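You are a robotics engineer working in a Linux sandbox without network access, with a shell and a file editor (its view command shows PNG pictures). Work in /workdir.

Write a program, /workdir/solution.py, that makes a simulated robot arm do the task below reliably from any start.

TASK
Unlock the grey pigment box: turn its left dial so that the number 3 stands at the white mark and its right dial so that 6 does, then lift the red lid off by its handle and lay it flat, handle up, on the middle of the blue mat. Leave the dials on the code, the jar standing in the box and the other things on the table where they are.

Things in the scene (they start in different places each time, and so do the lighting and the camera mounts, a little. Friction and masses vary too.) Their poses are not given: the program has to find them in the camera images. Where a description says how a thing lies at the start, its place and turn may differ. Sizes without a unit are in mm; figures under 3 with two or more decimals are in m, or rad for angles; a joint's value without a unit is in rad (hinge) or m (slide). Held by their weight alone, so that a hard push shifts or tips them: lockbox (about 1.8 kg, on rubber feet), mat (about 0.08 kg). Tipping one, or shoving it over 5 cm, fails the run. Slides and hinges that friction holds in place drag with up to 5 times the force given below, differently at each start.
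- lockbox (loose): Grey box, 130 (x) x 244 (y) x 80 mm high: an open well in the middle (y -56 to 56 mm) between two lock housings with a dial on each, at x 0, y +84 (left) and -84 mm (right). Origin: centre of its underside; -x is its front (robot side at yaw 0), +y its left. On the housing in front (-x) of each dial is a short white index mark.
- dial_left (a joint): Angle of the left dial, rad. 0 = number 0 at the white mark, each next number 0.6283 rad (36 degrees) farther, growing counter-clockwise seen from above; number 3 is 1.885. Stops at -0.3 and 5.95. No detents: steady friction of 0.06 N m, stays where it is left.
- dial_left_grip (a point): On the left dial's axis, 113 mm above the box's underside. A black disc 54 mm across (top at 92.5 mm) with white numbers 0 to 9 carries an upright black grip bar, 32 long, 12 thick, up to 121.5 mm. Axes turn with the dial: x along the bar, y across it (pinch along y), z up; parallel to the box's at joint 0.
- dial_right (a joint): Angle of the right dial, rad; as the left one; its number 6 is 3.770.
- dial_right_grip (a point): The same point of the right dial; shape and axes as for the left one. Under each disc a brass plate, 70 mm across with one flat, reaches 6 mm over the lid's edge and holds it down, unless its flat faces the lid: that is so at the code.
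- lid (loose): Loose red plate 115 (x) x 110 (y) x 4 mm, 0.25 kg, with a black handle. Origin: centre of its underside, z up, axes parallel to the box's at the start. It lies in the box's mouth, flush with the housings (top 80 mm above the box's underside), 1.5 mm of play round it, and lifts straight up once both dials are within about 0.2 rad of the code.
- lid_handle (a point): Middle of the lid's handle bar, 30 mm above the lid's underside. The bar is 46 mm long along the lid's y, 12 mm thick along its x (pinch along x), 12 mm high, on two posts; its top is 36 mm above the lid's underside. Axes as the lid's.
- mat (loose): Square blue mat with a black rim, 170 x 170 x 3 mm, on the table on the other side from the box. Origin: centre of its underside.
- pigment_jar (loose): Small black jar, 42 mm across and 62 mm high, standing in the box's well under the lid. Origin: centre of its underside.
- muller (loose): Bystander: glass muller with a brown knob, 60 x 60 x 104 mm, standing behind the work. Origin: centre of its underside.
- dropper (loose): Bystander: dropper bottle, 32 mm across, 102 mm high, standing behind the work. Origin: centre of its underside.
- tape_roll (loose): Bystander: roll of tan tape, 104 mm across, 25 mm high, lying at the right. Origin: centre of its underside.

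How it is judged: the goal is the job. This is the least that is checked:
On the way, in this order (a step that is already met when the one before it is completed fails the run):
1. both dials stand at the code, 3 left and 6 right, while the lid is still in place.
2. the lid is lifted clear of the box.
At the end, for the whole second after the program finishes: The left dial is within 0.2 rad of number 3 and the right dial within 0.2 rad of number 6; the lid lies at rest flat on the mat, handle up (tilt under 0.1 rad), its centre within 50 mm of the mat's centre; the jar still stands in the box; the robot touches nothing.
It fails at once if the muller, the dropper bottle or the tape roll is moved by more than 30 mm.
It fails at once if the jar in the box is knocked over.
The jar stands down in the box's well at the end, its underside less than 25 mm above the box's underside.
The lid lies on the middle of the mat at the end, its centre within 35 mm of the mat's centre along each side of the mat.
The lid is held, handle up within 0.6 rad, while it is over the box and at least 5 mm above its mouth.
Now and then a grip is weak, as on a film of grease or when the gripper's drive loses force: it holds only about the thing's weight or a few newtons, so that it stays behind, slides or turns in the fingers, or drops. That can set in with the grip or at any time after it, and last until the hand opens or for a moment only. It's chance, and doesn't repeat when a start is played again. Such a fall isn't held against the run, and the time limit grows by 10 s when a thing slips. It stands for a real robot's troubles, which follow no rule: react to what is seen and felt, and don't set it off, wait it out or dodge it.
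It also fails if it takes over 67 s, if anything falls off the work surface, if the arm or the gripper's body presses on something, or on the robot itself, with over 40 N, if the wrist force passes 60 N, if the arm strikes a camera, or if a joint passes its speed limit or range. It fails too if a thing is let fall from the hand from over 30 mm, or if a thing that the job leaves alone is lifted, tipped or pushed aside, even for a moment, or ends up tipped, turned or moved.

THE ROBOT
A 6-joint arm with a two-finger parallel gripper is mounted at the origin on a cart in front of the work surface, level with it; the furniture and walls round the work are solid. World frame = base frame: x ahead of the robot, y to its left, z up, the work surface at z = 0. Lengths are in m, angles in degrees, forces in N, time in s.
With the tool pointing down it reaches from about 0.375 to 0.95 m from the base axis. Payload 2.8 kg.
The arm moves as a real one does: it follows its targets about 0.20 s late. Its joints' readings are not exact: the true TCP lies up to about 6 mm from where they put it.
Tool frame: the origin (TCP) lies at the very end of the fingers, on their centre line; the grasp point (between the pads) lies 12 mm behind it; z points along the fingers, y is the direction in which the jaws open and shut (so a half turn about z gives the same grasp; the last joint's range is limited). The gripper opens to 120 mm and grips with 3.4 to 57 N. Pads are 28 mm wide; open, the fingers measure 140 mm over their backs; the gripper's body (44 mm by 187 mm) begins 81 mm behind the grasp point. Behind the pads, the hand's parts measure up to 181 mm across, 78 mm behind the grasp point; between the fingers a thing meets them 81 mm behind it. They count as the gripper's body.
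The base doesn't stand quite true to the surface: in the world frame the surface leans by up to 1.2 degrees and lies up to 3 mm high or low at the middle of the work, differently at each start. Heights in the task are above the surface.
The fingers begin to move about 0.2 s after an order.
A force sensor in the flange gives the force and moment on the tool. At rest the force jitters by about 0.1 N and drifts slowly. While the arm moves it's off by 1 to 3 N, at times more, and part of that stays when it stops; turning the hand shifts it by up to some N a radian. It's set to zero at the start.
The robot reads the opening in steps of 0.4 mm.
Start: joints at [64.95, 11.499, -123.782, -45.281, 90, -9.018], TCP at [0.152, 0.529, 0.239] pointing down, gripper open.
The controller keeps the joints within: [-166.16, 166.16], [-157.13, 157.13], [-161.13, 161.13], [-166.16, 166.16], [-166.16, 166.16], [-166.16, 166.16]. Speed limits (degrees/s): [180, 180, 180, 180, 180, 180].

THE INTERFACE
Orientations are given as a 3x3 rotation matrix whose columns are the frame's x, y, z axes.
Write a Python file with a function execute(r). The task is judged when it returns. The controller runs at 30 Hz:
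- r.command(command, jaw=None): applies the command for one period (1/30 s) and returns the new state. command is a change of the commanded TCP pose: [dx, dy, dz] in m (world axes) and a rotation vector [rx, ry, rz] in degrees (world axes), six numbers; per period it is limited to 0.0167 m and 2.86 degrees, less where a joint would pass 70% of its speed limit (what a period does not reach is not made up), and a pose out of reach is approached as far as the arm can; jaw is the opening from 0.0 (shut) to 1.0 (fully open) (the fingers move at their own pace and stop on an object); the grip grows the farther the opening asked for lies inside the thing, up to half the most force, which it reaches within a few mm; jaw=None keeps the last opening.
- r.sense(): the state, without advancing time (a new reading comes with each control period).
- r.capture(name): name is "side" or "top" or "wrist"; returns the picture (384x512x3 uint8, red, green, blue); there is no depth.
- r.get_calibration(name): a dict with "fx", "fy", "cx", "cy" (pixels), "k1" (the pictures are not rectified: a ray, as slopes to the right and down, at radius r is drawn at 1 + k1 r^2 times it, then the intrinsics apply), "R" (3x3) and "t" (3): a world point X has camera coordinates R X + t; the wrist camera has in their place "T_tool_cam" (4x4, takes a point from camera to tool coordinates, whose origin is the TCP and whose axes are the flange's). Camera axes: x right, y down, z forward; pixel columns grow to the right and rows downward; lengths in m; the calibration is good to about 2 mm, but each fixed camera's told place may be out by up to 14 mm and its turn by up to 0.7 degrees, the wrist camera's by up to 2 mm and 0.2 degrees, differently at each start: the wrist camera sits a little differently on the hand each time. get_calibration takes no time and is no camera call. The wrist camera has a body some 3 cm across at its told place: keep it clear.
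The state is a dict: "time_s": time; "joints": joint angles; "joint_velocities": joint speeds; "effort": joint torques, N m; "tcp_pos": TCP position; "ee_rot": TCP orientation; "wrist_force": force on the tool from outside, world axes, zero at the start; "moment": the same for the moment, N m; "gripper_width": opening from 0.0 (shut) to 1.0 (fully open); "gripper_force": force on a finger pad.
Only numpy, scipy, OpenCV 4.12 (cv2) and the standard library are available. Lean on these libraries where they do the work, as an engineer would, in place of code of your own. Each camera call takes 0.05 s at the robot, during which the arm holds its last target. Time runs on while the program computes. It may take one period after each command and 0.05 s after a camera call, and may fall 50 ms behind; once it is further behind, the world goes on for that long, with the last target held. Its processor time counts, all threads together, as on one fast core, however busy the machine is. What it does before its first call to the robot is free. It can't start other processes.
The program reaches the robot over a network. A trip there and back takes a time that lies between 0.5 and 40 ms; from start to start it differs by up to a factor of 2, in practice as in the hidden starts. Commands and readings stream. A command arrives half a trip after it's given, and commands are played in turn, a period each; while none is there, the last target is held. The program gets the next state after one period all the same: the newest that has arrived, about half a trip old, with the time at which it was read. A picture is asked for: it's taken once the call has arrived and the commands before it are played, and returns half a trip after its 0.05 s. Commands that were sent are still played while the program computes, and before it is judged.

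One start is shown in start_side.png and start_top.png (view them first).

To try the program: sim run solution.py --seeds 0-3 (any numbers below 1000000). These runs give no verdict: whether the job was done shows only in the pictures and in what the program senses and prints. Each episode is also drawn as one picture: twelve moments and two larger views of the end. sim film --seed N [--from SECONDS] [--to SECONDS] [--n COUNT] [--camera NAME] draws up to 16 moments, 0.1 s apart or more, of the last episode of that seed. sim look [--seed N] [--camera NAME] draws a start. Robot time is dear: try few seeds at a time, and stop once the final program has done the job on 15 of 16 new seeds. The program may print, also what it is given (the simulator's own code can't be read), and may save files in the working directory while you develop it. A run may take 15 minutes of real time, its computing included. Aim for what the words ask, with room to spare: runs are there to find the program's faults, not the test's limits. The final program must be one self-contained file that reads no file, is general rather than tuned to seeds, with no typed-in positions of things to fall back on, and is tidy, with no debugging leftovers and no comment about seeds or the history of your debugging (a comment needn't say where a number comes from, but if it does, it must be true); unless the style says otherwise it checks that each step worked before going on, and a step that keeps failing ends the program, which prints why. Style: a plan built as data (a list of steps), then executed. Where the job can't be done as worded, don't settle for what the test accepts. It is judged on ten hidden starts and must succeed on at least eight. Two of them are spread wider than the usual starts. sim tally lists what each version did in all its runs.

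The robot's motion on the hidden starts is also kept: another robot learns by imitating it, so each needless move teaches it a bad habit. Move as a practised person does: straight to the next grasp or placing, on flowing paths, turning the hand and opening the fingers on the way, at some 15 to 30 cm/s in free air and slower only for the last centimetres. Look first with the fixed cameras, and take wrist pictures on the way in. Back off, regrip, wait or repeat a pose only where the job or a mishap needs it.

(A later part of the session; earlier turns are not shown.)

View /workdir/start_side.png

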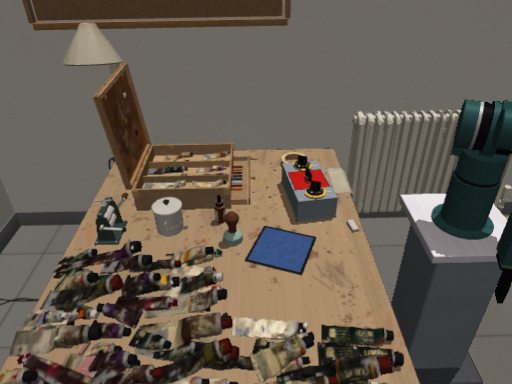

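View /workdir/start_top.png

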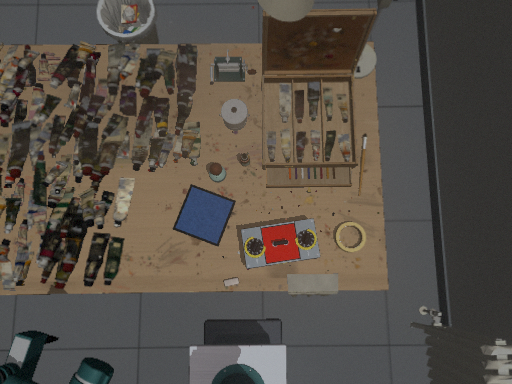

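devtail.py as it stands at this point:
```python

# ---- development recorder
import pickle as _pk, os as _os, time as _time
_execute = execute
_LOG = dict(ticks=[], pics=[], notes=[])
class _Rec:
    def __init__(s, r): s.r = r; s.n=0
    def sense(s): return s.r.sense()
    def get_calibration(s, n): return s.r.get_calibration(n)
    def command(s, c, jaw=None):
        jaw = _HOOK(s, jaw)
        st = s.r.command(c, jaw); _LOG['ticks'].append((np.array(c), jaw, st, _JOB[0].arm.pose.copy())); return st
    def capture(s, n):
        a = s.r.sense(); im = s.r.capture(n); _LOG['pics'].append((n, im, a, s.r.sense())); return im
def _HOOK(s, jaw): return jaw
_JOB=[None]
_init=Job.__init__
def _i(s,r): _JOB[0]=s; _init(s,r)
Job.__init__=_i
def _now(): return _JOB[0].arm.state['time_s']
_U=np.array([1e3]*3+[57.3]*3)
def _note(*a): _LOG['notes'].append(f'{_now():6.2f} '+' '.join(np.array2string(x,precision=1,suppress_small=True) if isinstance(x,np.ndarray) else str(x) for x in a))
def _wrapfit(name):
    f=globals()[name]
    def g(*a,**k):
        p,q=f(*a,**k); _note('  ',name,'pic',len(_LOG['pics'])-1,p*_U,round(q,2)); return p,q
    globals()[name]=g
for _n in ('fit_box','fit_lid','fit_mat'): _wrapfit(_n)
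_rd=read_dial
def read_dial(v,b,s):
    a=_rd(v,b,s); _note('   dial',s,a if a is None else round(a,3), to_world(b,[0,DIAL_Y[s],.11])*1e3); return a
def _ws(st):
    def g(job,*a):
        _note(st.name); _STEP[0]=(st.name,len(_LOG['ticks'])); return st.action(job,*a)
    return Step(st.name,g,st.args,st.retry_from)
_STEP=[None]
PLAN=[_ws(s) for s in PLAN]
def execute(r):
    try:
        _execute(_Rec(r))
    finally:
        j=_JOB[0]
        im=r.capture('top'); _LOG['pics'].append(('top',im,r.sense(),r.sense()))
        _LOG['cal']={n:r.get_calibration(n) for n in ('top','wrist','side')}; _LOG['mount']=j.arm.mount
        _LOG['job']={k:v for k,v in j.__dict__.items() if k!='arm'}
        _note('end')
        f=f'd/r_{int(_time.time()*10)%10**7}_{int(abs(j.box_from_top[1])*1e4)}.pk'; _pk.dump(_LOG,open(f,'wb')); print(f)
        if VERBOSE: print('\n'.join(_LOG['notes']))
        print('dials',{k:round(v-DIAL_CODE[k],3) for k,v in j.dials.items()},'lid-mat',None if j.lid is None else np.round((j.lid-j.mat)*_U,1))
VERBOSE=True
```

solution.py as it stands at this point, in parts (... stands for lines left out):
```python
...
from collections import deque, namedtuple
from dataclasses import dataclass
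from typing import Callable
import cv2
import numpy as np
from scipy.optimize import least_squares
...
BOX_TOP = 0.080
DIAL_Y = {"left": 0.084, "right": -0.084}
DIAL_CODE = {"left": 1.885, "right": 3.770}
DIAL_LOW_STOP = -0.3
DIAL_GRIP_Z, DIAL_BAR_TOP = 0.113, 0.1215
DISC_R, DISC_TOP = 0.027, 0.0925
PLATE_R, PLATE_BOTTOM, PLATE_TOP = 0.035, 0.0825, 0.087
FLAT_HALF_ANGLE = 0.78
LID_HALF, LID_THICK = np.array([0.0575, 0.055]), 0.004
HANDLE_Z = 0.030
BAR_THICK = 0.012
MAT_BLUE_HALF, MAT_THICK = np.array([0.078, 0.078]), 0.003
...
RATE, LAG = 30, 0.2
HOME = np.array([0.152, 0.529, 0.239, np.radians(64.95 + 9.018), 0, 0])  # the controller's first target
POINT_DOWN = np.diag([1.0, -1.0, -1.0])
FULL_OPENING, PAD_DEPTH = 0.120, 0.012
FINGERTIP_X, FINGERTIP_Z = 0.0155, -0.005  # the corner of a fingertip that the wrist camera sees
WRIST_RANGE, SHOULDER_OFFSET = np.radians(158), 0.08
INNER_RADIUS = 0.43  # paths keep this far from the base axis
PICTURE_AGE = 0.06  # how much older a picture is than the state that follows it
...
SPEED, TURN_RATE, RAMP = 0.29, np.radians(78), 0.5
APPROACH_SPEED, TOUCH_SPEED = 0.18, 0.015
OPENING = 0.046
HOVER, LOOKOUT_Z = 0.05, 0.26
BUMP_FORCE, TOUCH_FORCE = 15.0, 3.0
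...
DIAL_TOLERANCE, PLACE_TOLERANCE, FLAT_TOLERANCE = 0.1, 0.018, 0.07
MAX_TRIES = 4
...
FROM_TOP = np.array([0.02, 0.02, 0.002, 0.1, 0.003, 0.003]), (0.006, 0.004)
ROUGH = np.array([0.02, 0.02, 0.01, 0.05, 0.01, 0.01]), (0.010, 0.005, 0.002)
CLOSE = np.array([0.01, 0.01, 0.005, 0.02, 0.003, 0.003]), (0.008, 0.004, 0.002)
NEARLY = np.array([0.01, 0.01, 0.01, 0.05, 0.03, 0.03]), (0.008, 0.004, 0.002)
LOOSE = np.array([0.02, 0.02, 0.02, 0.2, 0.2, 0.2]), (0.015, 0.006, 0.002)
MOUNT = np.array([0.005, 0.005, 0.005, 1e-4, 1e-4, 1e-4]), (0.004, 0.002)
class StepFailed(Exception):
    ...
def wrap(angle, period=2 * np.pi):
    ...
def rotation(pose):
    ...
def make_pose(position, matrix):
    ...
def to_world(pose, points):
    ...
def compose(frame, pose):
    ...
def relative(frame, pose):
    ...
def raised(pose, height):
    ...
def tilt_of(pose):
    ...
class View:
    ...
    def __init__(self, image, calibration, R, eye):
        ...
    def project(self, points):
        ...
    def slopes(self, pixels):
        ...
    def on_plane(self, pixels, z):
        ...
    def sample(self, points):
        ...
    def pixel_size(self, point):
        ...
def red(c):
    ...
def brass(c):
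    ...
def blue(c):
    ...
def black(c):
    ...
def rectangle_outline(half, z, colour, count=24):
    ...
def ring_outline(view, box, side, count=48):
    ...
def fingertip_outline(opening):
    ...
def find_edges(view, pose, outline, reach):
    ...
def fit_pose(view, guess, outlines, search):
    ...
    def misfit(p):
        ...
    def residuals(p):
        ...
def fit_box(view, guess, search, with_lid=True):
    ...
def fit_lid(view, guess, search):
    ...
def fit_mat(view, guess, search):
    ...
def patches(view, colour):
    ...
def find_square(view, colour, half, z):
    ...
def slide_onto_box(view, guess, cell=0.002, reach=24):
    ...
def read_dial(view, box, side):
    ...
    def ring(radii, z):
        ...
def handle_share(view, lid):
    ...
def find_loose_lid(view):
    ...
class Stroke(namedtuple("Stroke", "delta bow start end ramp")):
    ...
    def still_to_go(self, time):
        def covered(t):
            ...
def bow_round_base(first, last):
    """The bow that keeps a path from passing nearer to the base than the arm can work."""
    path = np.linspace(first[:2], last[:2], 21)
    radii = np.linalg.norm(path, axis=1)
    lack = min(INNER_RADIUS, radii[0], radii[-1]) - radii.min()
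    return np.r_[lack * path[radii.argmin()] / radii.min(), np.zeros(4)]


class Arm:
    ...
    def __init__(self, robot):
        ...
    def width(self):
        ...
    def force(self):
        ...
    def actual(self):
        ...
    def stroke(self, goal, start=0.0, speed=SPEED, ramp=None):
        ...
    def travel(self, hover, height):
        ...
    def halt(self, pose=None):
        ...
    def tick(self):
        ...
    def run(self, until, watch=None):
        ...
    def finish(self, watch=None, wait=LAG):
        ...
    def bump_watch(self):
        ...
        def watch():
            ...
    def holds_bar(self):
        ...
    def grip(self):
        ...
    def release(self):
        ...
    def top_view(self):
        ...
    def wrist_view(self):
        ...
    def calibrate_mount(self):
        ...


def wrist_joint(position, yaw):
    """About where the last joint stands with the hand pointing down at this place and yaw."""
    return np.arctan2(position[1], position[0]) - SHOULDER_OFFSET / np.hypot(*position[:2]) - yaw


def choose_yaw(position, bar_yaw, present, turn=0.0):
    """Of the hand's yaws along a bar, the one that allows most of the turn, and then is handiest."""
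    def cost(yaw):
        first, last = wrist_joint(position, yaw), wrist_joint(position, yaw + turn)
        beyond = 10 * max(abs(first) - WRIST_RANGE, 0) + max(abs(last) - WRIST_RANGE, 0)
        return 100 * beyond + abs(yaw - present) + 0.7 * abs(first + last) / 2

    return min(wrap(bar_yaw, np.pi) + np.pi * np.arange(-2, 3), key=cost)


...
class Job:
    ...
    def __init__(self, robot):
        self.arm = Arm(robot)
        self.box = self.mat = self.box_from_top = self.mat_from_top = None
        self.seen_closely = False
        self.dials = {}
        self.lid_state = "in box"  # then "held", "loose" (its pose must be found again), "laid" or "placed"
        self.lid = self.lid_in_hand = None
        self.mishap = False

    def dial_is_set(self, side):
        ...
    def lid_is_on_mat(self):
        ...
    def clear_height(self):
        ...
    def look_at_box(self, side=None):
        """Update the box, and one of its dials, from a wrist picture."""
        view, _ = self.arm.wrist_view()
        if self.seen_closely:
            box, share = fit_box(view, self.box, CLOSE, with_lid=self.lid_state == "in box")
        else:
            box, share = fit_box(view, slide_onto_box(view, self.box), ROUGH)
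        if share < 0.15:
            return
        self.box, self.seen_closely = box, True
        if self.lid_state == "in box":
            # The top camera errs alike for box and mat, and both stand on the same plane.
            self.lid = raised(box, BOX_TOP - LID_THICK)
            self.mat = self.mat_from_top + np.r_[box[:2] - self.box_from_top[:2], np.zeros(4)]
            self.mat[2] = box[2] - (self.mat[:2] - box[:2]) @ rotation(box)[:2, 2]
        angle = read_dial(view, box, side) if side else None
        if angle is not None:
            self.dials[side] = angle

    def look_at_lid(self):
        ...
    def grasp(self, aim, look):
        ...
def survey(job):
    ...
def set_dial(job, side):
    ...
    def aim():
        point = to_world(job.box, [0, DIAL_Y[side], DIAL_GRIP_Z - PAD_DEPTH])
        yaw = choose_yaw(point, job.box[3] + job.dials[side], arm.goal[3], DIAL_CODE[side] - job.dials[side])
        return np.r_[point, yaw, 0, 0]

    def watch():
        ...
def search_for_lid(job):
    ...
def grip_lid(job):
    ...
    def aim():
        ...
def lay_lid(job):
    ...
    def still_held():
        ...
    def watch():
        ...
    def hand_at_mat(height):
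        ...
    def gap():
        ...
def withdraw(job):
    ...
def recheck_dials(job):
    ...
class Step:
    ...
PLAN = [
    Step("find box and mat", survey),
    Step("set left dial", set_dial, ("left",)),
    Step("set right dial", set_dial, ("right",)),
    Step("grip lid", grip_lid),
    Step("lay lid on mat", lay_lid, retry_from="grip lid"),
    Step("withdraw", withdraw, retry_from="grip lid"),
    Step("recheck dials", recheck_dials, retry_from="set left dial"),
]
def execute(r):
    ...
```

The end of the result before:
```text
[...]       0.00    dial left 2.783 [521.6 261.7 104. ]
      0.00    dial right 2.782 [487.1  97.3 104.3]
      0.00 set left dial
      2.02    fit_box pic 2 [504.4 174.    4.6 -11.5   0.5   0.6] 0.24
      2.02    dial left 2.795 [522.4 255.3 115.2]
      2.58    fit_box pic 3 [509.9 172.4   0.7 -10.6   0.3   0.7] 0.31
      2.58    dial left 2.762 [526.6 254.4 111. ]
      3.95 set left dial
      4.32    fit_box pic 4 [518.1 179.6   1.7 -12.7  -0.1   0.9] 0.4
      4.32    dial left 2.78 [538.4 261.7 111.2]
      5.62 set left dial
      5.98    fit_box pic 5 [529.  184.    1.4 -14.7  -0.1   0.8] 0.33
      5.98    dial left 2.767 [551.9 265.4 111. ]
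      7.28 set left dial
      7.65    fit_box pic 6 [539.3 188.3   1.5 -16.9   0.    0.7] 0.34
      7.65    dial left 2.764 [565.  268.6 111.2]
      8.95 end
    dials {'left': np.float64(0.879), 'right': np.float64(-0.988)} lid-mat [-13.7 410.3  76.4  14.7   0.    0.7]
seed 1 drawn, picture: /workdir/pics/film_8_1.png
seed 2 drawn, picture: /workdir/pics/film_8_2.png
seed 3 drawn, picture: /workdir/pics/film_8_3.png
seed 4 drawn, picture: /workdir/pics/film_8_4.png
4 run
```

```bash
cd /workdir; cat > t5.py <<'E'
import sys,pickle,numpy as np
np.set_printoptions(precision=1,suppress=True,linewidth=200)
for f in sys.argv[1:]:
    T=pickle.load(open(f,'rb'))['ticks'];print(f)
    for c,j,s,p in T[:4]+T[4:135:8]: print(round(s['time_s'],2),s['tcp_pos']*1e3,p[:3]*1e3,round(np.degrees(p[3]),1),s['joints'],c*[1e3,1e3,1e3,1,1,1],s['wrist_force'])
E
python3 t5.py d/r_2250138_1178.pk d/r_2250110_1323.pk d/r_2250093_1293.pk d/r_2250094_1794.pk
```

```text
d/r_2250138_1178.pk
0.15 [149.9 524.6 234.4] [152. 529. 239.] 74.0 [  65.    11.5 -124.2  -45.    90.    -9. ] [ 0. -0. -0.  0.  0. -0.] [-0.2  0.2 -0. ]
0.18 [149.9 524.6 234.4] [152. 529. 239.] 74.0 [  65.    11.5 -124.2  -45.    90.    -9. ] [ 0.2 -0.2 -0.   0.   0.  -0. ] [-0.1  0.3  0. ]
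0.22 [149.9 524.6 234.5] [152.2 528.8 239. ] 73.9 [  65.    11.5 -124.2  -45.    90.    -9. ] [ 0.4 -0.5 -0.1  0.   0.  -0.1] [-0.2  0.2  0.1]
0.25 [149.9 524.7 234.5] [152.6 528.3 238.9] 73.8 [  65.    11.5 -124.2  -45.    90.    -9. ] [ 0.9 -0.9 -0.2  0.   0.  -0.2] [-0.4  0.2 -0.4]
0.28 [149.9 524.6 234.5] [153.5 527.4 238.7] 73.7 [  65.    11.5 -124.2  -45.    90.    -9. ] [ 1.4 -1.5 -0.3  0.   0.  -0.3] [-0.1  0.4 -0. ]
0.55 [160.6 517.7 236.6] [181.9 495.2 233.1] 67.7 [  63.6   10.8 -125.1  -45.8   90.    -8.4] [ 5.9 -6.9 -1.2  0.   0.  -1.3] [-0.5  2.2  1.1]
0.82 [200.7 471.9 228.5] [230.5 435.6 222.9] 56.9 [  57.3    8.3 -130.   -48.2   90.    -6.3] [ 5.9 -7.7 -1.3  0.   0.  -1.4] [-0.6  1.9 -0.6]
1.08 [248.  412.2 218.7] [276.1 373.2 212.5] 45.9 [  48.6    5.9 -135.4  -51.2   90.    -4.2] [ 5.4 -7.9 -1.3  0.   0.  -1.4] [-1.7  0.2  1. ]
1.35 [292.3 349.4 208.6] [318.1 308.9 202.2] 35.0 [  39.2    4.3 -139.9  -54.1   90.    -2.8] [ 5.  -8.2 -1.3  0.   0.  -1.4] [-1.9  0.1  0.4]
1.62 [333.1 284.4 198.6] [356.5 242.5 191.9] 24.1 [  29.1    3.9 -143.1  -57.    90.    -1.9] [ 4.5 -8.4 -1.3  0.   0.  -1.4] [-3.   2.  -0.9]
1.88 [371.4 218.  191.9] [391.3 174.2 181.5] 13.1 [  18.9    4.4 -145.   -60.    90.    -1.2] [ 4.1 -8.7 -1.3  0.   0.  -1.4] [-3.3  1.1  1.6]
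2.15 [405.1 148.8 181.7] [422.5 103.9 171.2] 2.2 [   8.6    6.7 -145.5  -62.7   90.    -0.5] [ 3.6 -8.9 -1.3  0.   0.  -1.4] [-2.8  2.2 -0.2]
2.42 [430.3  77.6 168.4] [450.   31.5 160.9] -8.8 [  -1.2   10.  -145.   -65.    90.     0.7] [ 3.2 -9.1 -1.3  0.   0.  -1.4] [-3.8 -0.4  1.4]
2.74 [458.9  -2.6 157.1] [463.1 -26.5 152.8] -17.3 [ -11.1   14.4 -142.2  -66.6   90.     2.7] [-10.3  -4.   -0.6   0.    0.   -0.4] [-4.   0.   0.8]
3.01 [440.3 -38.1 149.4] [448. -52. 140.] -17.6 [ -16.2   14.5 -145.   -69.4   90.     1.5] [-4.9  0.3 -3.3  0.   0.   0. ] [-8.   1.6 -1.3]
3.33 [439.8 -52.  127.4] [413.5 -48.4 111.6] -17.7 [ -18.    20.  -146.   -76.5   90.    -0.2] [-6.7  0.7 -4.   0.   0.  -0.1] [-4.2  1.9 -0.3]
3.6 [438.7 -53.9 107.2] [478.  -55.5 100.3] -18.0 [ -18.2   24.6 -146.3  -80.9   90.    -0.1] [ 0. -0. -0.  0.  0.  0.] [-6.2  1.  -1.9]
3.87 [474.6 -58.4 102. ] [478.  -55.5 100.3] -18.0 [ -17.4   27.4 -140.7  -78.4   90.     0.8] [0. 0. 0. 0. 0. 0.] [-4.9  1.3 -0.1]
4.13 [476.9 -55.3 101.6] [472.5 -54.9 100.3] -19.1 [ -17.1   27.6 -140.4  -78.2   90.3    1. ] [-4.6  0.5  0.   0.   0.  -1. ] [-13.5   7.6  14.4]
4.4 [460.  -53.6 102. ] [428.2 -49.8 100.3] -35.5 [ -17.4   27.  -143.4  -81.2   90.1    7.2] [-1.   0.1  0.   0.   0.  -2.6] [ 5.  -0.5  7.9]
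4.67 [441.5 -51.  102.4] [460.1 -53.5 100.3] -55.0 [ -17.8   26.3 -146.4  -83.4   90.1   25.2] [ 6.3 -0.7  0.   0.   0.  -1.5] [-7.8  5.4 19.4]
d/r_2250110_1323.pk
0.15 [151.2 527.  234.8] [152. 529. 239.] 74.0 [  64.9   11.8 -123.8  -45.    90.    -9. ] [ 0. -0. -0.  0.  0.  0.] [-0.3 -0.2 -0.2]
0.18 [151.1 527.  234.8] [152. 529. 239.] 74.0 [  65.    11.8 -123.8  -45.    90.    -9. ] [ 0.1 -0.3 -0.   0.   0.   0. ] [-0.2 -0.5 -0. ]
0.22 [151.2 527.1 234.8] [152.1 528.7 239. ] 74.0 [  64.9   11.8 -123.8  -45.    90.    -9. ] [ 0.3 -0.7 -0.1  0.   0.   0.1] [-0.1 -0.2 -0. ]
0.25 [151.2 527.1 234.8] [152.4 528.  238.8] 74.1 [  64.9   11.8 -123.8  -45.    90.    -9. ] [ 0.5 -1.4 -0.2  0.   0.   0.1] [ 0.1 -0.7 -0.1]
0.28 [151.2 527.1 234.8] [152.9 526.6 238.6] 74.2 [  64.9   11.8 -123.8  -45.    90.    -9. ] [ 0.8 -2.2 -0.3  0.   0.   0.2] [-0.3 -0.4 -0.5]
0.55 [157.5 514.9 235.8] [171.  482.3 231.6] 79.1 [  63.8   10.5 -125.7  -46.    90.   -12.2] [ 4.2 -9.  -1.5  0.   0.   1. ] [-0.6  1.5  0.4]
0.82 [186.2 455.8 226.5] [210.5 410.7 218.9] 88.0 [  57.7    6.1 -133.2  -49.2   90.   -25. ] [ 5.6 -8.3 -1.6  0.   0.   1.1] [0.3 0.3 1.3]
1.08 [229.5 389.4 214.5] [259.3 349.4 206.1] 97.0 [  48.5    2.9 -140.   -52.8   90.   -43. ] [ 6.7 -6.9 -1.6  0.   0.   1.1] [ 0.1 -1.  -0.1]
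1.35 [282.5 333.5 205. ] [316.9 299.3 193.2] 106.0 [  38.3    2.6 -143.2  -56.3   90.   -62.1] [ 7.8 -5.5 -1.6  0.   0.   1.1] [-1.3  0.4 -0.2]
1.62 [338.9 285.1 188.9] [383.4 260.6 180.4] 115.0 [  28.8    6.4 -142.9  -59.2   90.   -80.6] [ 8.9 -4.1 -1.6  0.   0.   1.1] [-0.4  0.7 -1.7]
1.88 [409.1 251.2 176.8] [458.8 233.1 167.5] 124.0 [  21.2   12.7 -138.1  -60.7   90.   -97.2] [10.  -2.6 -1.6  0.   0.   1.1] [-0.4  0.8  1. ]
2.15 [489.6 228.6 166.1] [536.7 217.6 155.6] 132.4 [  15.8   20.3 -129.4  -60.2   90.  -111.5] [ 7.2 -0.9 -1.   0.   0.   0.7] [-0.6  0.3  0. ]
2.48 [526.6 207.6 153.7] [481.2 185.7 152. ] 134.3 [  12.8   24.3 -125.4  -59.8   90.  -120.8] [-10.8  -5.1  -1.1   0.    0.   -0. ] [ 1.8  0.9 -0.8]
2.8 [434.9 164.2 139.4] [397.9 149.3 126.2] 134.1 [  10.    18.7 -142.1  -71.    90.  -124.3] [ 1.6  0.5 -7.9  0.   0.  -0. ] [-1.1  0.7 -0.1]
3.07 [388.4 145.7 117. ] [410.8 153.8 109.2] 134.1 [   8.6   20.9 -150.3  -81.2   90.  -125.6] [11.2  4.2 -0.7  0.   0.  -0. ] [-3.8 -0.2 -1.1]
3.33 [449.2 164.2 109.4] [500.6 187.4 103.5] 134.1 [   9.7   26.  -140.8  -77.3   90.  -124.3] [11.2  4.2 -0.7  0.   0.  -0. ] [ 0.1 -0.3  0.1]
3.6 [533.6 195.1 103.9] [552.5 206.9 100.2] 134.1 [  11.3   32.2 -126.2  -69.    90.  -122.6] [0. 0. 0. 0. 0. 0.] [1.4 1.3 0.5]
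3.87 [552.5 201.3 102. ] [552.5 206.9 100.2] 134.1 [  11.7   33.7 -122.7  -66.7   89.7 -122.2] [0. 0. 0. 0. 0. 0.] [-14.9  -6.6  16.1]
4.13 [553.8 201.8 102. ] [552.5 206.9 100.2] 134.1 [  11.7   33.8 -122.5  -66.6   89.7 -122.2] [0. 0. 0. 0. 0. 0.] [-15.2  -6.9  16.5]
4.4 [551.6 199.5 101.7] [509.9 191.  100.2] 134.1 [  11.7   33.6 -122.9  -67.    89.4 -122.2] [-11.2  -4.2   0.    0.    0.    0. ] [-6.9 -8.9 15.9]
4.72 [516.8 192.9  99.1] [480.2 180.  100.6] 133.9 [  11.5   31.8 -128.6  -70.5   89.9 -122.6] [10.4  4.1  0.9  0.   0.  -0.5] [ 3.2  2.3 -0.5]
d/r_2250093_1293.pk
0.15 [151.2 527.  234.8] [152. 529. 239.] 74.0 [  64.9   11.8 -123.8  -45.    90.    -9. ] [ 0. -0. -0.  0.  0. -0.] [-0.5 -0.1 -0.2]
0.18 [151.2 527.  234.8] [152. 529. 239.] 74.0 [  64.9   11.8 -123.8  -45.    90.    -9. ] [ 0.1 -0.2 -0.   0.   0.  -0. ] [-0.4 -0.4  0. ]
0.22 [151.3 527.  234.8] [152.2 528.8 239. ] 73.9 [  64.9   11.8 -123.8  -45.    90.    -9. ] [ 0.4 -0.5 -0.1  0.   0.  -0.1] [-0.5  0.2  0.2]
0.25 [151.3 527.  234.8] [152.6 528.3 238.9] 73.8 [  64.9   11.8 -123.8  -45.    90.    -9. ] [ 0.7 -1.  -0.2  0.   0.  -0.2] [-0.7  0.2 -0. ]
0.28 [151.2 527.  234.8] [153.3 527.3 238.7] 73.6 [  64.9   11.8 -123.8  -45.    90.    -9. ] [ 1.2 -1.6 -0.3  0.   0.  -0.3] [-0.6 -0.   0.1]
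0.55 [160.4 519.1 236.7] [178.2 493.5 233.4] 67.0 [  63.7   10.9 -124.9  -45.8   90.    -8.1] [ 5.3 -7.2 -1.1  0.   0.  -1.4] [-0.3  0.9  0.5]
0.82 [196.  470.5 229.4] [222.8 432.2 223.9] 54.9 [  57.6    7.9 -130.5  -48.2   90.    -4.7] [ 5.6 -7.8 -1.2  0.   0.  -1.5] [ 0.2  0.8 -1.5]
1.08 [240.6 409.6 220.3] [267.3 369.7 214.2] 42.7 [  49.1    4.9 -136.2  -51.1   90.    -1.3] [ 5.5 -7.8 -1.2  0.   0.  -1.5] [-0.3 -1.  -2. ]
1.35 [285.  347.2 210.9] [311.2 306.8 204.5] 30.5 [  39.5    3.1 -140.7  -53.8   90.     1.3] [ 5.4 -7.9 -1.2  0.   0.  -1.5] [-0.4 -1.1  0.7]
1.62 [329.  284.3 202.3] [354.4 243.4 194.8] 18.3 [  29.4    2.8 -143.5  -56.4   90.     3.4] [ 5.4 -8.  -1.2  0.   0.  -1.5] [-0.4 -0.5 -0.1]
1.88 [373.1 221.1 195.4] [397.  179.6 185.1] 6.1 [  19.2    4.1 -144.4  -59.    90.     5.4] [ 5.3 -8.  -1.2  0.   0.  -1.5] [-0.7 -2.  -2.4]
2.15 [410.8 156.1 182.4] [439.1 115.4 175.5] -6.1 [   9.5    7.3 -143.9  -61.2   90.     7.9] [ 5.2 -8.1 -1.2  0.   0.  -1.5] [-0.9 -1.   0.2]
2.42 [452.9  92.1 173.1] [480.5  50.7 165.8] -18.3 [   0.7   11.6 -141.   -62.7   90.    11.3] [ 5.1 -8.1 -1.2  0.   0.  -1.5] [-0.7 -1.9  1.1]
2.68 [494.2  27.5 163.6] [520.3 -12.9 156.3] -30.3 [  -6.8   16.5 -136.4  -63.    90.    16. ] [ 4.1 -6.7 -1.   0.   0.  -1.2] [-0.1 -1.6 -1.8]
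3.02 [523.1 -30.3 155.1] [482.9 -34.4 150.3] -34.9 [ -12.8   20.5 -132.2  -63.    90.    20.6] [-11.8   1.1  -2.    0.    0.    0.1] [ 2.1 -2.6 -0.8]
3.28 [472.2 -30.7 139.7] [424.8 -25.2 119.6] -34.2 [ -14.2   19.3 -140.9  -70.7   90.    20.3] [ 0.6 -0.  -4.   0.   0.   0. ] [ 3.2 -1.4  1.2]
3.62 [427.4 -27.1 111. ] [424.  -26.1  99.9] -34.8 [ -15.2   23.4 -148.7  -82.5   90.    19.3] [12.  -0.8 -0.7  0.   0.  -0.1] [-1.1 -2.5 -0.3]
3.88 [463.6 -32.7  99.2] [519.6 -32.9  94.2] -35.1 [ -14.7   27.5 -142.8  -80.6   90.    20.5] [11.9 -0.9 -0.7  0.   0.  -0. ] [-1.2 -1.3 -0.2]
4.15 [529.4 -36.7  95. ] [537.  -34.2  93.1] -35.2 [ -13.4   31.4 -132.3  -74.2   90.2   22.1] [0. 0. 0. 0. 0. 0.] [-3.8 -0.5  3.3]
4.42 [534.7 -36.   93. ] [537.  -34.2  93.1] -35.2 [ -13.2   31.9 -131.2  -73.1   90.2   22.3] [0. 0. 0. 0. 0. 0.] [-9.5  0.5  6.2]
4.68 [535.1 -36.1  93. ] [537.  -34.2  93.1] -35.2 [ -13.2   31.9 -131.1  -73.1   90.2   22.3] [0. 0. 0. 0. 0. 0.] [-9.3  0.9  6.6]
d/r_2250094_1794.pk
0.16 [151.1 527.1 234.8] [152. 529. 239.] 74.0 [  65.    11.8 -123.8  -45.    90.    -9. ] [ 0. -0. -0.  0.  0.  0.] [ 0.2 -0.2 -0. ]
0.19 [151.1 527.1 234.8] [152. 529. 239.] 74.0 [  65.    11.8 -123.8  -45.    90.    -9. ] [ 0.1 -0.3 -0.   0.   0.   0. ] [0.2 0.  0.1]
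0.23 [151.1 527.1 234.9] [152.1 528.7 238.9] 74.0 [  65.    11.8 -123.8  -45.    90.    -9. ] [ 0.2 -0.8 -0.1  0.   0.   0.1] [0.5 0.1 0.4]
0.26 [151.1 527.1 234.9] [152.3 527.9 238.8] 74.1 [  65.    11.8 -123.8  -45.    90.    -9. ] [ 0.5 -1.5 -0.2  0.   0.   0.2] [0.3 0.  0.1]
0.29 [151.1 527.1 234.8] [152.8 526.4 238.6] 74.3 [  65.    11.8 -123.8  -45.    90.    -9. ] [ 0.7 -2.4 -0.4  0.   0.   0.3] [ 0.1 -0.1 -0. ]
0.56 [157.  513.8 235.4] [169.8 478.7 230.6] 81.0 [  63.8   10.4 -125.9  -46.1   90.   -12.8] [ 4.1 -9.6 -1.7  0.   0.   1.4] [-0.4  2.1 -0.8]
0.82 [184.7 451.2 224.9] [209.  404.4 216.2] 93.1 [  57.5    5.8 -134.   -49.7   90.   -28.3] [ 5.8 -8.3 -1.8  0.   0.   1.5] [ 1.5 -0.8  1.8]
1.09 [228.8 383.9 211.1] [260.  345.  201.7] 105.4 [  48.1    2.8 -140.9  -53.7   90.   -49.7] [ 7.2 -6.3 -1.8  0.   0.   1.5] [1.6 0.5 2. ]
1.36 [284.9 331.7 200.4] [322.2 301.4 187.1] 117.6 [  38.     3.5 -143.5  -57.6   90.   -72. ] [ 8.6 -4.3 -1.8  0.   0.   1.5] [ 2.3  0.6 -0.4]
1.62 [347.2 291.7 182.8] [395.7 273.7 172.5] 129.9 [  29.1    8.8 -141.8  -60.6   90.   -93.2] [10.  -2.3 -1.8  0.   0.   1.5] [ 1.8 -1.6  0.5]
1.89 [424.9 270.2 168.7] [477.9 261.9 158.4] 141.8 [  22.6   16.4 -134.8  -61.3   90.  -111.9] [ 9.  -0.4 -1.5  0.   0.   1.2] [ 3.5 -0.6 -0.3]
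2.22 [490.6 257.3 156.5] [458.5 233.2 153.7] 146.7 [  18.7   22.9 -127.3  -60.5   90.  -126. ] [ 6.9 -5.5 -0.3  0.   0.   1.8] [4.1 1.  0.4]
2.48 [457.3 224.8 149.3] [409.8 198.9 139.7] 148.6 [  16.4   20.3 -134.6  -65.    90.  -131.7] [-9.7 -4.9 -5.1  0.   0.   0. ] [ 4.5 -0.6  0.6]
2.82 [398.2 192.4 125.1] [392.3 189.6 111.8] 148.2 [  14.6   20.6 -146.3  -77.5   90.  -134. ] [10.8  5.2 -0.8  0.   0.  -0. ] [ 2.6 -0.9  1.5]
3.08 [431.1 204.7 112. ] [478.6 231.3 105.5] 147.8 [  15.    25.4 -140.9  -76.7   90.  -132.9] [10.8  5.2 -0.8  0.   0.  -0. ] [ 2.4 -0.5 -0.8]
3.35 [510.2 241.7 105.6] [526.5 254.5 102. ] 147.7 [  16.6   31.6 -126.8  -69.1   90.  -131. ] [0. 0. 0. 0. 0. 0.] [6.1 1.6 0.9]
3.62 [526.9 249.1 103. ] [526.5 254.5 102. ] 147.7 [  16.9   33.2 -123.5  -66.9   89.7 -130.5] [0. 0. 0. 0. 0. 0.] [-7.3 -7.3 11.2]
3.88 [528.  249.7 102.9] [526.5 254.5 102. ] 147.7 [  16.9   33.2 -123.3  -66.8   89.7 -130.5] [0. 0. 0. 0. 0. 0.] [-8.8 -7.3 11.6]
4.15 [528.1 249.8 102.9] [507.5 245.3 102. ] 147.7 [  16.9   33.2 -123.3  -66.8   89.7 -130.5] [-10.8  -5.2   0.    0.    0.    0. ] [-8.5 -7.4 11.7]
4.48 [493.5 238.4  99.9] [473.7 229.1 102. ] 147.5 [  16.8   31.3 -129.1  -70.3   89.9 -130.9] [-10.8  -5.1   0.    0.    0.   -0.1] [ 4.2  0.2 -1.2]
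4.75 [477.6 230.  102.2] [516.4 250.9 102.2] 146.7 [  16.4   30.  -132.2  -72.3   89.9 -130.7] [10.8  5.3  0.   0.   0.  -0.1] [ 0.3 -3.6  0.5]
```

```bash
cd /workdir; cat > edit.py <<'E'
s=open('solution.py').read()
def rep(a,b):
    global s
    assert s.count(a)==1,a
    s=s.replace(a,b)
rep("lack = min(INNER_RADIUS, radii[0], radii[-1]) - radii.min()","lack = max(0.0, min(INNER_RADIUS, radii[0], radii[-1]) - radii.min())")
rep('''def choose_yaw(position, bar_yaw, present, turn=0.0):
    """Of the hand's yaws along a bar, the one that allows most of the turn, and then is handiest."""''','''def choose_yaw(position, bar_yaw, liked, turn=0.0):
    """Of the hand's yaws along a bar, the one that allows most of the turn, and then keeps nearest a liked yaw."""''')
rep("return 100 * beyond + abs(yaw - present) + 0.7 * abs(first + last) / 2","return 100 * beyond + abs(yaw + turn / 2 - liked)")
rep("job.dials[side], arm.goal[3], DIAL_CODE","job.dials[side], job.box[3], DIAL_CODE")
rep('''        if self.seen_closely:
            box, share = fit_box(view, self.box, CLOSE, with_lid=self.lid_state == "in box")
        else:
            box, share = fit_box(view, slide_onto_box(view, self.box), ROUGH)
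        if share < 0.15:
            return
        self.box, self.seen_closely = box, True
        if self.lid_state == "in box":
''','''        closed = self.lid_state == "in box"
        box, share = fit_box(view, self.box, CLOSE, closed) if self.seen_closely else (None, 0.0)
        if closed and share < 0.33:
            wider = fit_box(view, slide_onto_box(view, self.box), ROUGH)
            box, share = max((box, share), wider, key=lambda fit: fit[1])
        if share < 0.2:
            return
        self.box, self.seen_closely = box, True
        if closed:
''')
open('solution.py','w').write(s)
E
python3 edit.py; cat solution.py devtail.py > dev.py
cat > t6.py <<'E'
from solution import *
np.set_printoptions(precision=3,suppress=True)
class Fake:
    def __init__(s): s.P=[HOME[:3].copy()]
    def get_calibration(s,n): return {'T_tool_cam':np.eye(4)}
    def sense(s): return {}
    def command(s,c,j): s.P.append(s.P[-1]+c[:3]); return {}
for g in [(.6,.25),(.5,-.05),(.42,-.2),(.4,0)]:
    f=Fake();a=Arm(f);t=a.travel(np.r_[g,.15,-.3,0,0],.15);a.stroke(np.r_[g,.1,-.3,0,0],t-.25);a.stroke(a.goal+0);a.finish()
    P=np.array(f.P);print(g,P[-1],np.hypot(P[:,0],P[:,1]).min(),np.linalg.norm(np.diff(P,axis=0),axis=1).max()*30,np.linalg.norm(np.diff(P,axis=0),axis=1).sum(),np.linalg.norm(P[-1]-P[0]))
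E
python3 t6.py && sim run dev.py --seeds 1
```

```text
(0.6, 0.25) [0.6  0.25 0.1 ] 0.5294014504161962 0.29000000000000425 0.5822716431770684 0.5457710142541466
(0.5, -0.05) [ 0.5  -0.05  0.1 ] 0.42956925851550865 0.29245489748181297 0.7311287868672688 0.6896854355429003
(0.42, -0.2) [ 0.42 -0.2   0.1 ] 0.42343398750966044 0.32151862891500343 0.8639278571183704 0.789041190306311
(0.4, 0) [0.4 0.  0.1] 0.3898360413148718 0.29586151186507026 0.6442714882519492 0.6005547435496618
seed 1: ran (17.39 s)
  peaks (forces smoothed over 0.04 s; joint_speed as a share of its limit): {'wrist_N': 10.43, 'joint_speed': 0.52}
  printed:
    Done: the dials are on the code and the lid lies on the mat.
    d/r_2250670_1178.pk
      0.00 find box and mat
      0.00    fit_box pic 0 [ 490.6 -117.8   -4.    12.8    0.     0. ] 0.82
      0.00    fit_box pic 0 [ 490.8 -121.     1.9  -77.     0.    -0. ] 0.24
      0.00    dial left 2.592 [472.  -35.9 106. ]
      0.00    dial right 3.187 [ 509.2 -199.8  106. ]
      0.00 set left dial
      2.64    fit_box pic 2 [ 496.4 -137.5    0.2   13.5   -0.8    0.7] 0.44
      2.64    dial left 2.599 [478.2 -54.3 109.3]
      3.20    fit_box pic 3 [ 495.2 -138.5    0.5   13.    -0.5    1. ] 0.65
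      3.20    dial left 2.601 [478.1 -55.8 110.1]
      5.13    fit_box pic 4 [ 495.1 -138.7    0.2   13.    -0.4    1. ] 0.42
      5.13    dial left 1.923 [478.  -56.  109.9]
      5.23 set right dial
      6.77    fit_box pic 5 [ 495.1 -137.    -0.8   12.8   -0.1    1.1] 0.67
      6.77    dial right 3.192 [ 515.7 -218.7  109. ]
      7.33    fit_box pic 6 [ 494.8 -136.6    0.1   12.9    0.     1.1] 0.68
      7.33    dial right 3.189 [ 515.6 -218.5  109.7]
      9.15    fit_box pic 7 [ 495.4 -136.7   -0.2   12.9   -0.     1.1] 0.6
      9.15    dial right 3.772 [ 516.2 -218.6  109.4]
      9.25 grip lid
     10.52    fit_box pic 8 [ 495.4 -137.4   -0.9   12.9   -0.2    1.1] 0.68
     11.08    fit_box pic 9 [ 495.3 -137.6   -0.6   12.9   -0.3    1.1] 0.66
     11.85 lay lid on mat
     13.78    fit_lid pic 10 [614.2 144.2 137.9 -13.2  -0.1   0.4] 0.86
     15.07 withdraw
     16.03    fit_lid pic 11 [631.4 173.8  -1.  -16.5  -0.8   1.4] 0.77
     16.03    fit_mat pic 11 [634.8 171.1  -2.3 -16.7  -0.6   0.9] 0.83
     16.03 recheck dials
     16.03 end
    dials {'left': np.float64(0.038), 'right': np.float64(0.002)} lid-mat [-3.5  2.7  1.3  0.2 -0.1  0.4]
seed 1 drawn, picture: /workdir/pics/film_9_1.png
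1 run
```

```bash
cd /workdir; mkdir -p old; mv d/r_* old/; cp old/r_2250670* d/; sed -i 's/^VERBOSE=True/VERBOSE=False/' devtail.py; cat solution.py devtail.py > dev.py; sim run dev.py --seeds 2-7 | grep -v drawn
cat > t7.py <<'E'
from solution import *
import pickle,glob,sys
np.set_printoptions(precision=1,suppress=True,linewidth=220)
for f in sorted(glob.glob('d/r_*')):
    L=pickle.load(open(f,'rb'));T=L['ticks'];M=L['mount'];box=L['job']['box']
    print(f,'mount',(M-L['cal']['wrist']['T_tool_cam'])[:3,3]*1e3,'min grip',min([x[2]['gripper_force'] for x in T if abs(x[2]['gripper_width']*120-12)<.5] or [0]))
    print('   shares',[n.split()[-1] for n in L['notes'] if 'fit_' in n])
    print('   left',[n[n.index('['):] for n in L['notes'] if 'dial left' in n][1:],'right',[n[n.index('['):] for n in L['notes'] if 'dial right' in n][1:])
    out=[]
    for n,im,a,b in L['pics'][2:10]:
        if n!='wrist': continue
        v=View(im,L['cal']['wrist'],(a['ee_rot']@M[:3,:3]).T,a['tcp_pos']+a['ee_rot']@M[:3,3])
        p,q=fit_box(v,box,ROUGH)
        out.append([None if (x:=read_dial(v,p,s)) is None else round(float(x-DIAL_CODE[s]),3) for s in DIAL_Y])
    print('   ',out)
    c=L['cal']['top'];v=View(L['pics'][-1][1],c,c['R'],-c['R'].T@c['t']);p,q=fit_box(v,L['job']['box_from_top'],FROM_TOP,False)
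    print('    top end',round(q,2),(p-L['job']['box_from_top'])[:2]*1e3,[None if (x:=read_dial(v,p,s)) is None else round(float(x-DIAL_CODE[s]),3) for s in DIAL_Y])
E
python3 t7.py
```

```text
seed 2: ran (17.37 s)
  peaks (forces smoothed over 0.04 s; joint_speed as a share of its limit): {'wrist_N': 14.86, 'joint_speed': 0.46}
  printed:
    Done: the dials are on the code and the lid lies on the mat.
    d/r_2250988_1323.pk
    dials {'left': np.float64(0.047), 'right': np.float64(0.002)} lid-mat [ 0.1 -4.   1.4 -0.2 -0.4  0.3]
seed 3: ran (17.34 s)
  peaks (forces smoothed over 0.04 s; joint_speed as a share of its limit): {'wrist_N': 13.11, 'joint_speed': 0.54}
  printed:
    Done: the dials are on the code and the lid lies on the mat.
    d/r_2250937_1293.pk
    dials {'left': np.float64(0.041), 'right': np.float64(0.005)} lid-mat [ 0.7  1.7  1.9  0.4 -0.4 -0.7]
seed 4: ran (17.5 s)
  peaks (forces smoothed over 0.04 s; joint_speed as a share of its limit): {'wrist_N': 7.67, 'joint_speed': 0.56}
  printed:
    Done: the dials are on the code and the lid lies on the mat.
    d/r_2250946_1794.pk
    dials {'left': np.float64(0.043), 'right': np.float64(0.003)} lid-mat [-5.4 -4.   1.6 -0.8 -0.2  0.3]
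seed 5: ran (18.88 s)
  peaks (forces smoothed over 0.04 s; joint_speed as a share of its limit): {'wrist_N': 14.16, 'joint_speed': 0.43}
  printed:
    Done: the dials are on the code and the lid lies on the mat.
    d/r_2250974_2378.pk
    dials {'left': np.float64(0.047), 'right': np.float64(0.009)} lid-mat [ 3.1  2.1  1.   0.1 -0.1  0.1]
seed 6: ran (17.49 s)
  peaks (forces smoothed over 0.04 s; joint_speed as a share of its limit): {'wrist_N': 11.7, 'joint_speed': 0.55}
  printed:
    Done: the dials are on the code and the lid lies on the mat.
    d/r_2251081_981.pk
    dials {'left': np.float64(0.047), 'right': np.float64(0.001)} lid-mat [-5.4  1.9  0.8  0.3 -0.3  0.4]
seed 7: ran (18.12 s)
  peaks (forces smoothed over 0.04 s; joint_speed as a share of its limit): {'wrist_N': 14.08, 'joint_speed': 0.56}
  printed:
    Done: the dials are on the code and the lid lies on the mat.
    d/r_2251097_1843.pk
    dials {'left': np.float64(0.044), 'right': np.float64(0.006)} lid-mat [-1.   6.9  1.2  0.5 -0.2 -0.1]
6 run
d/r_2250670_1178.pk mount [1.5 1.5 0.2] min grip 28.338325023651123
   shares ['0.82', '0.24', '0.44', '0.65', '0.42', '0.67', '0.68', '0.6', '0.68', '0.66', '0.86', '0.77', '0.83']
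   left ['[478.2 -54.3 109.3]', '[478.1 -55.8 110.1]', '[478.  -56.  109.9]'] right ['[ 515.7 -218.7  109. ]', '[ 515.6 -218.5  109.7]', '[ 516.2 -218.6  109.4]']
    [[0.713, None], [0.718, -0.582], [0.038, -0.549], [0.029, -0.577], [0.022, -0.581], [0.02, 0.001], [0.017, 0.007], [0.02, 0.013]]
    top end 0.73 [ 0.  -0.1] [0.012, 0.007]
d/r_2250937_1293.pk mount [0.4 0.  0.9] min grip 28.44671666622162
   shares ['0.81', '0.24', '0.62', '0.61', '0.42', '0.67', '0.67', '0.6', '0.69', '0.67', '0.8', '0.86', '0.85']
   left ['[536.2 -34.6 101.7]', '[536.2 -34.8 102.3]', '[535.8 -34.5 102.6]'] right ['[ 542.9 -201.   101.9]', '[ 543.  -200.9  101.9]', '[ 543.2 -201.   102.2]']
    [[0.615, -0.813], [0.61, -0.808], [0.042, None], [0.024, -0.805], [0.022, -0.802], [0.022, 0.003], [0.011, 0.007], [0.014, 0.016]]
    top end 0.72 [-0.2 -0.2] [0.019, 0.043]
d/r_2250946_1794.pk mount [ 0.3  0.  -1.7] min grip 28.333333432674408
   shares ['0.8', '0.22', '0.58', '0.54', '0.43', '0.58', '0.62', '0.62', '0.7', '0.62', '0.84', '0.89', '0.86']
   left ['[526.1 256.  109.1]', '[526.9 254.2 108.9]', '[526.4 254.6 109.3]'] right ['[494.2  90.8 111.9]', '[493.7  90.9 111.9]', '[493.4  91.3 112.4]']
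    [[0.904, -0.991], [0.907, -1.006], [0.043, None], [0.035, -1.001], [0.022, -0.999], [0.024, -0.002], [0.016, 0.008], [0.021, 0.016]]
    top end 0.73 [-0.3 -0.4] [0.027, 0.026]
d/r_2250974_2378.pk mount [-0.8 -0.5 -0.6] min grip 28.421144485473633
   shares ['0.78', '0.23', '0.53', '0.53', '0.43', '0.54', '0.43', '0.57', '0.68', '0.63', '0.83', '0.88', '0.85']
   left ['[ 561.3 -156.4  103.2]', '[ 561.1 -155.9  104. ]', '[ 561.  -155.6  103.9]'] right ['[ 543.5 -321.6  101.8]', '[ 543.6 -321.8  101.7]', '[ 543.7 -321.5  101.9]']
    [[1.318, None], [1.324, -1.399], [0.048, None], [0.057, -1.392], [None, -1.392], [0.024, 0.004], [0.021, 0.01], [0.022, 0.014]]
    top end 0.75 [-0.2  0. ] [0.023, 0.012]
d/r_2250988_1323.pk mount [ 2.  -0.3 -0.3] min grip 28.413650393486023
   shares ['0.78', '0.15', '0.58', '0.6', '0.43', '0.52', '0.51', '0.6', '0.67', '0.65', '0.88', '0.9', '0.85']
   left ['[548.5 206.7 107.9]', '[549.4 206.  109.4]', '[549.  206.5 109.4]'] right ['[515.2  44.2 108.5]', '[514.9  42.5 109.1]', '[514.9  43.2 108.8]']
    [[0.665, -1.333], [0.676, -1.327], [0.048, None], [0.074, -1.32], [0.068, -1.322], [0.028, -0.004], [0.014, 0.014], [0.018, 0.014]]
    top end 0.7 [-0.1  0.1] [0.001, 0.02]
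d/r_2251081_981.pk mount [ 0.9 -0.6  1.4] min grip 28.433246612548828
   shares ['0.79', '0.2', '0.54', '0.54', '0.43', '0.58', '0.59', '0.57', '0.68', '0.66', '0.81', '0.91', '0.84']
   left ['[562.1 -10.5 109.5]', '[561.9 -10.5 110.5]', '[561.7 -10.2 110.2]'] right ['[ 565.7 -176.8  110. ]', '[ 565.3 -176.7  110.7]', '[ 565.3 -176.6  110.4]']
    [[0.962, -1.012], [0.965, -1.061], [0.047, None], [0.027, -1.058], [0.022, -1.05], [0.023, -0.003], [0.017, 0.013], [0.022, 0.017]]
    top end 0.71 [-0.4  0.1] [0.025, 0.016]
d/r_2251097_1843.pk mount [1.  0.7 0.4] min grip 28.416996896266937
   shares ['0.81', '0.23', '0.51', '0.53', '0.41', '0.59', '0.59', '0.55', '0.66', '0.62', '0.83', '0.88', '0.85']
   left ['[ 472.2 -102.6  106. ]', '[ 472.2 -102.2  106.7]', '[ 471.6 -101.8  106.8]'] right ['[ 449.  -264.9  104.2]', '[ 449.2 -267.   104.3]', '[ 449.5 -266.5  104.4]']
    [[1.109, -0.952], [1.116, -0.969], [0.045, None], [0.031, -0.968], [0.026, -0.968], [0.027, 0.002], [0.02, 0.01], [0.025, 0.02]]
    top end 0.73 [-0.2  0.1] [0.026, 0.021]
```

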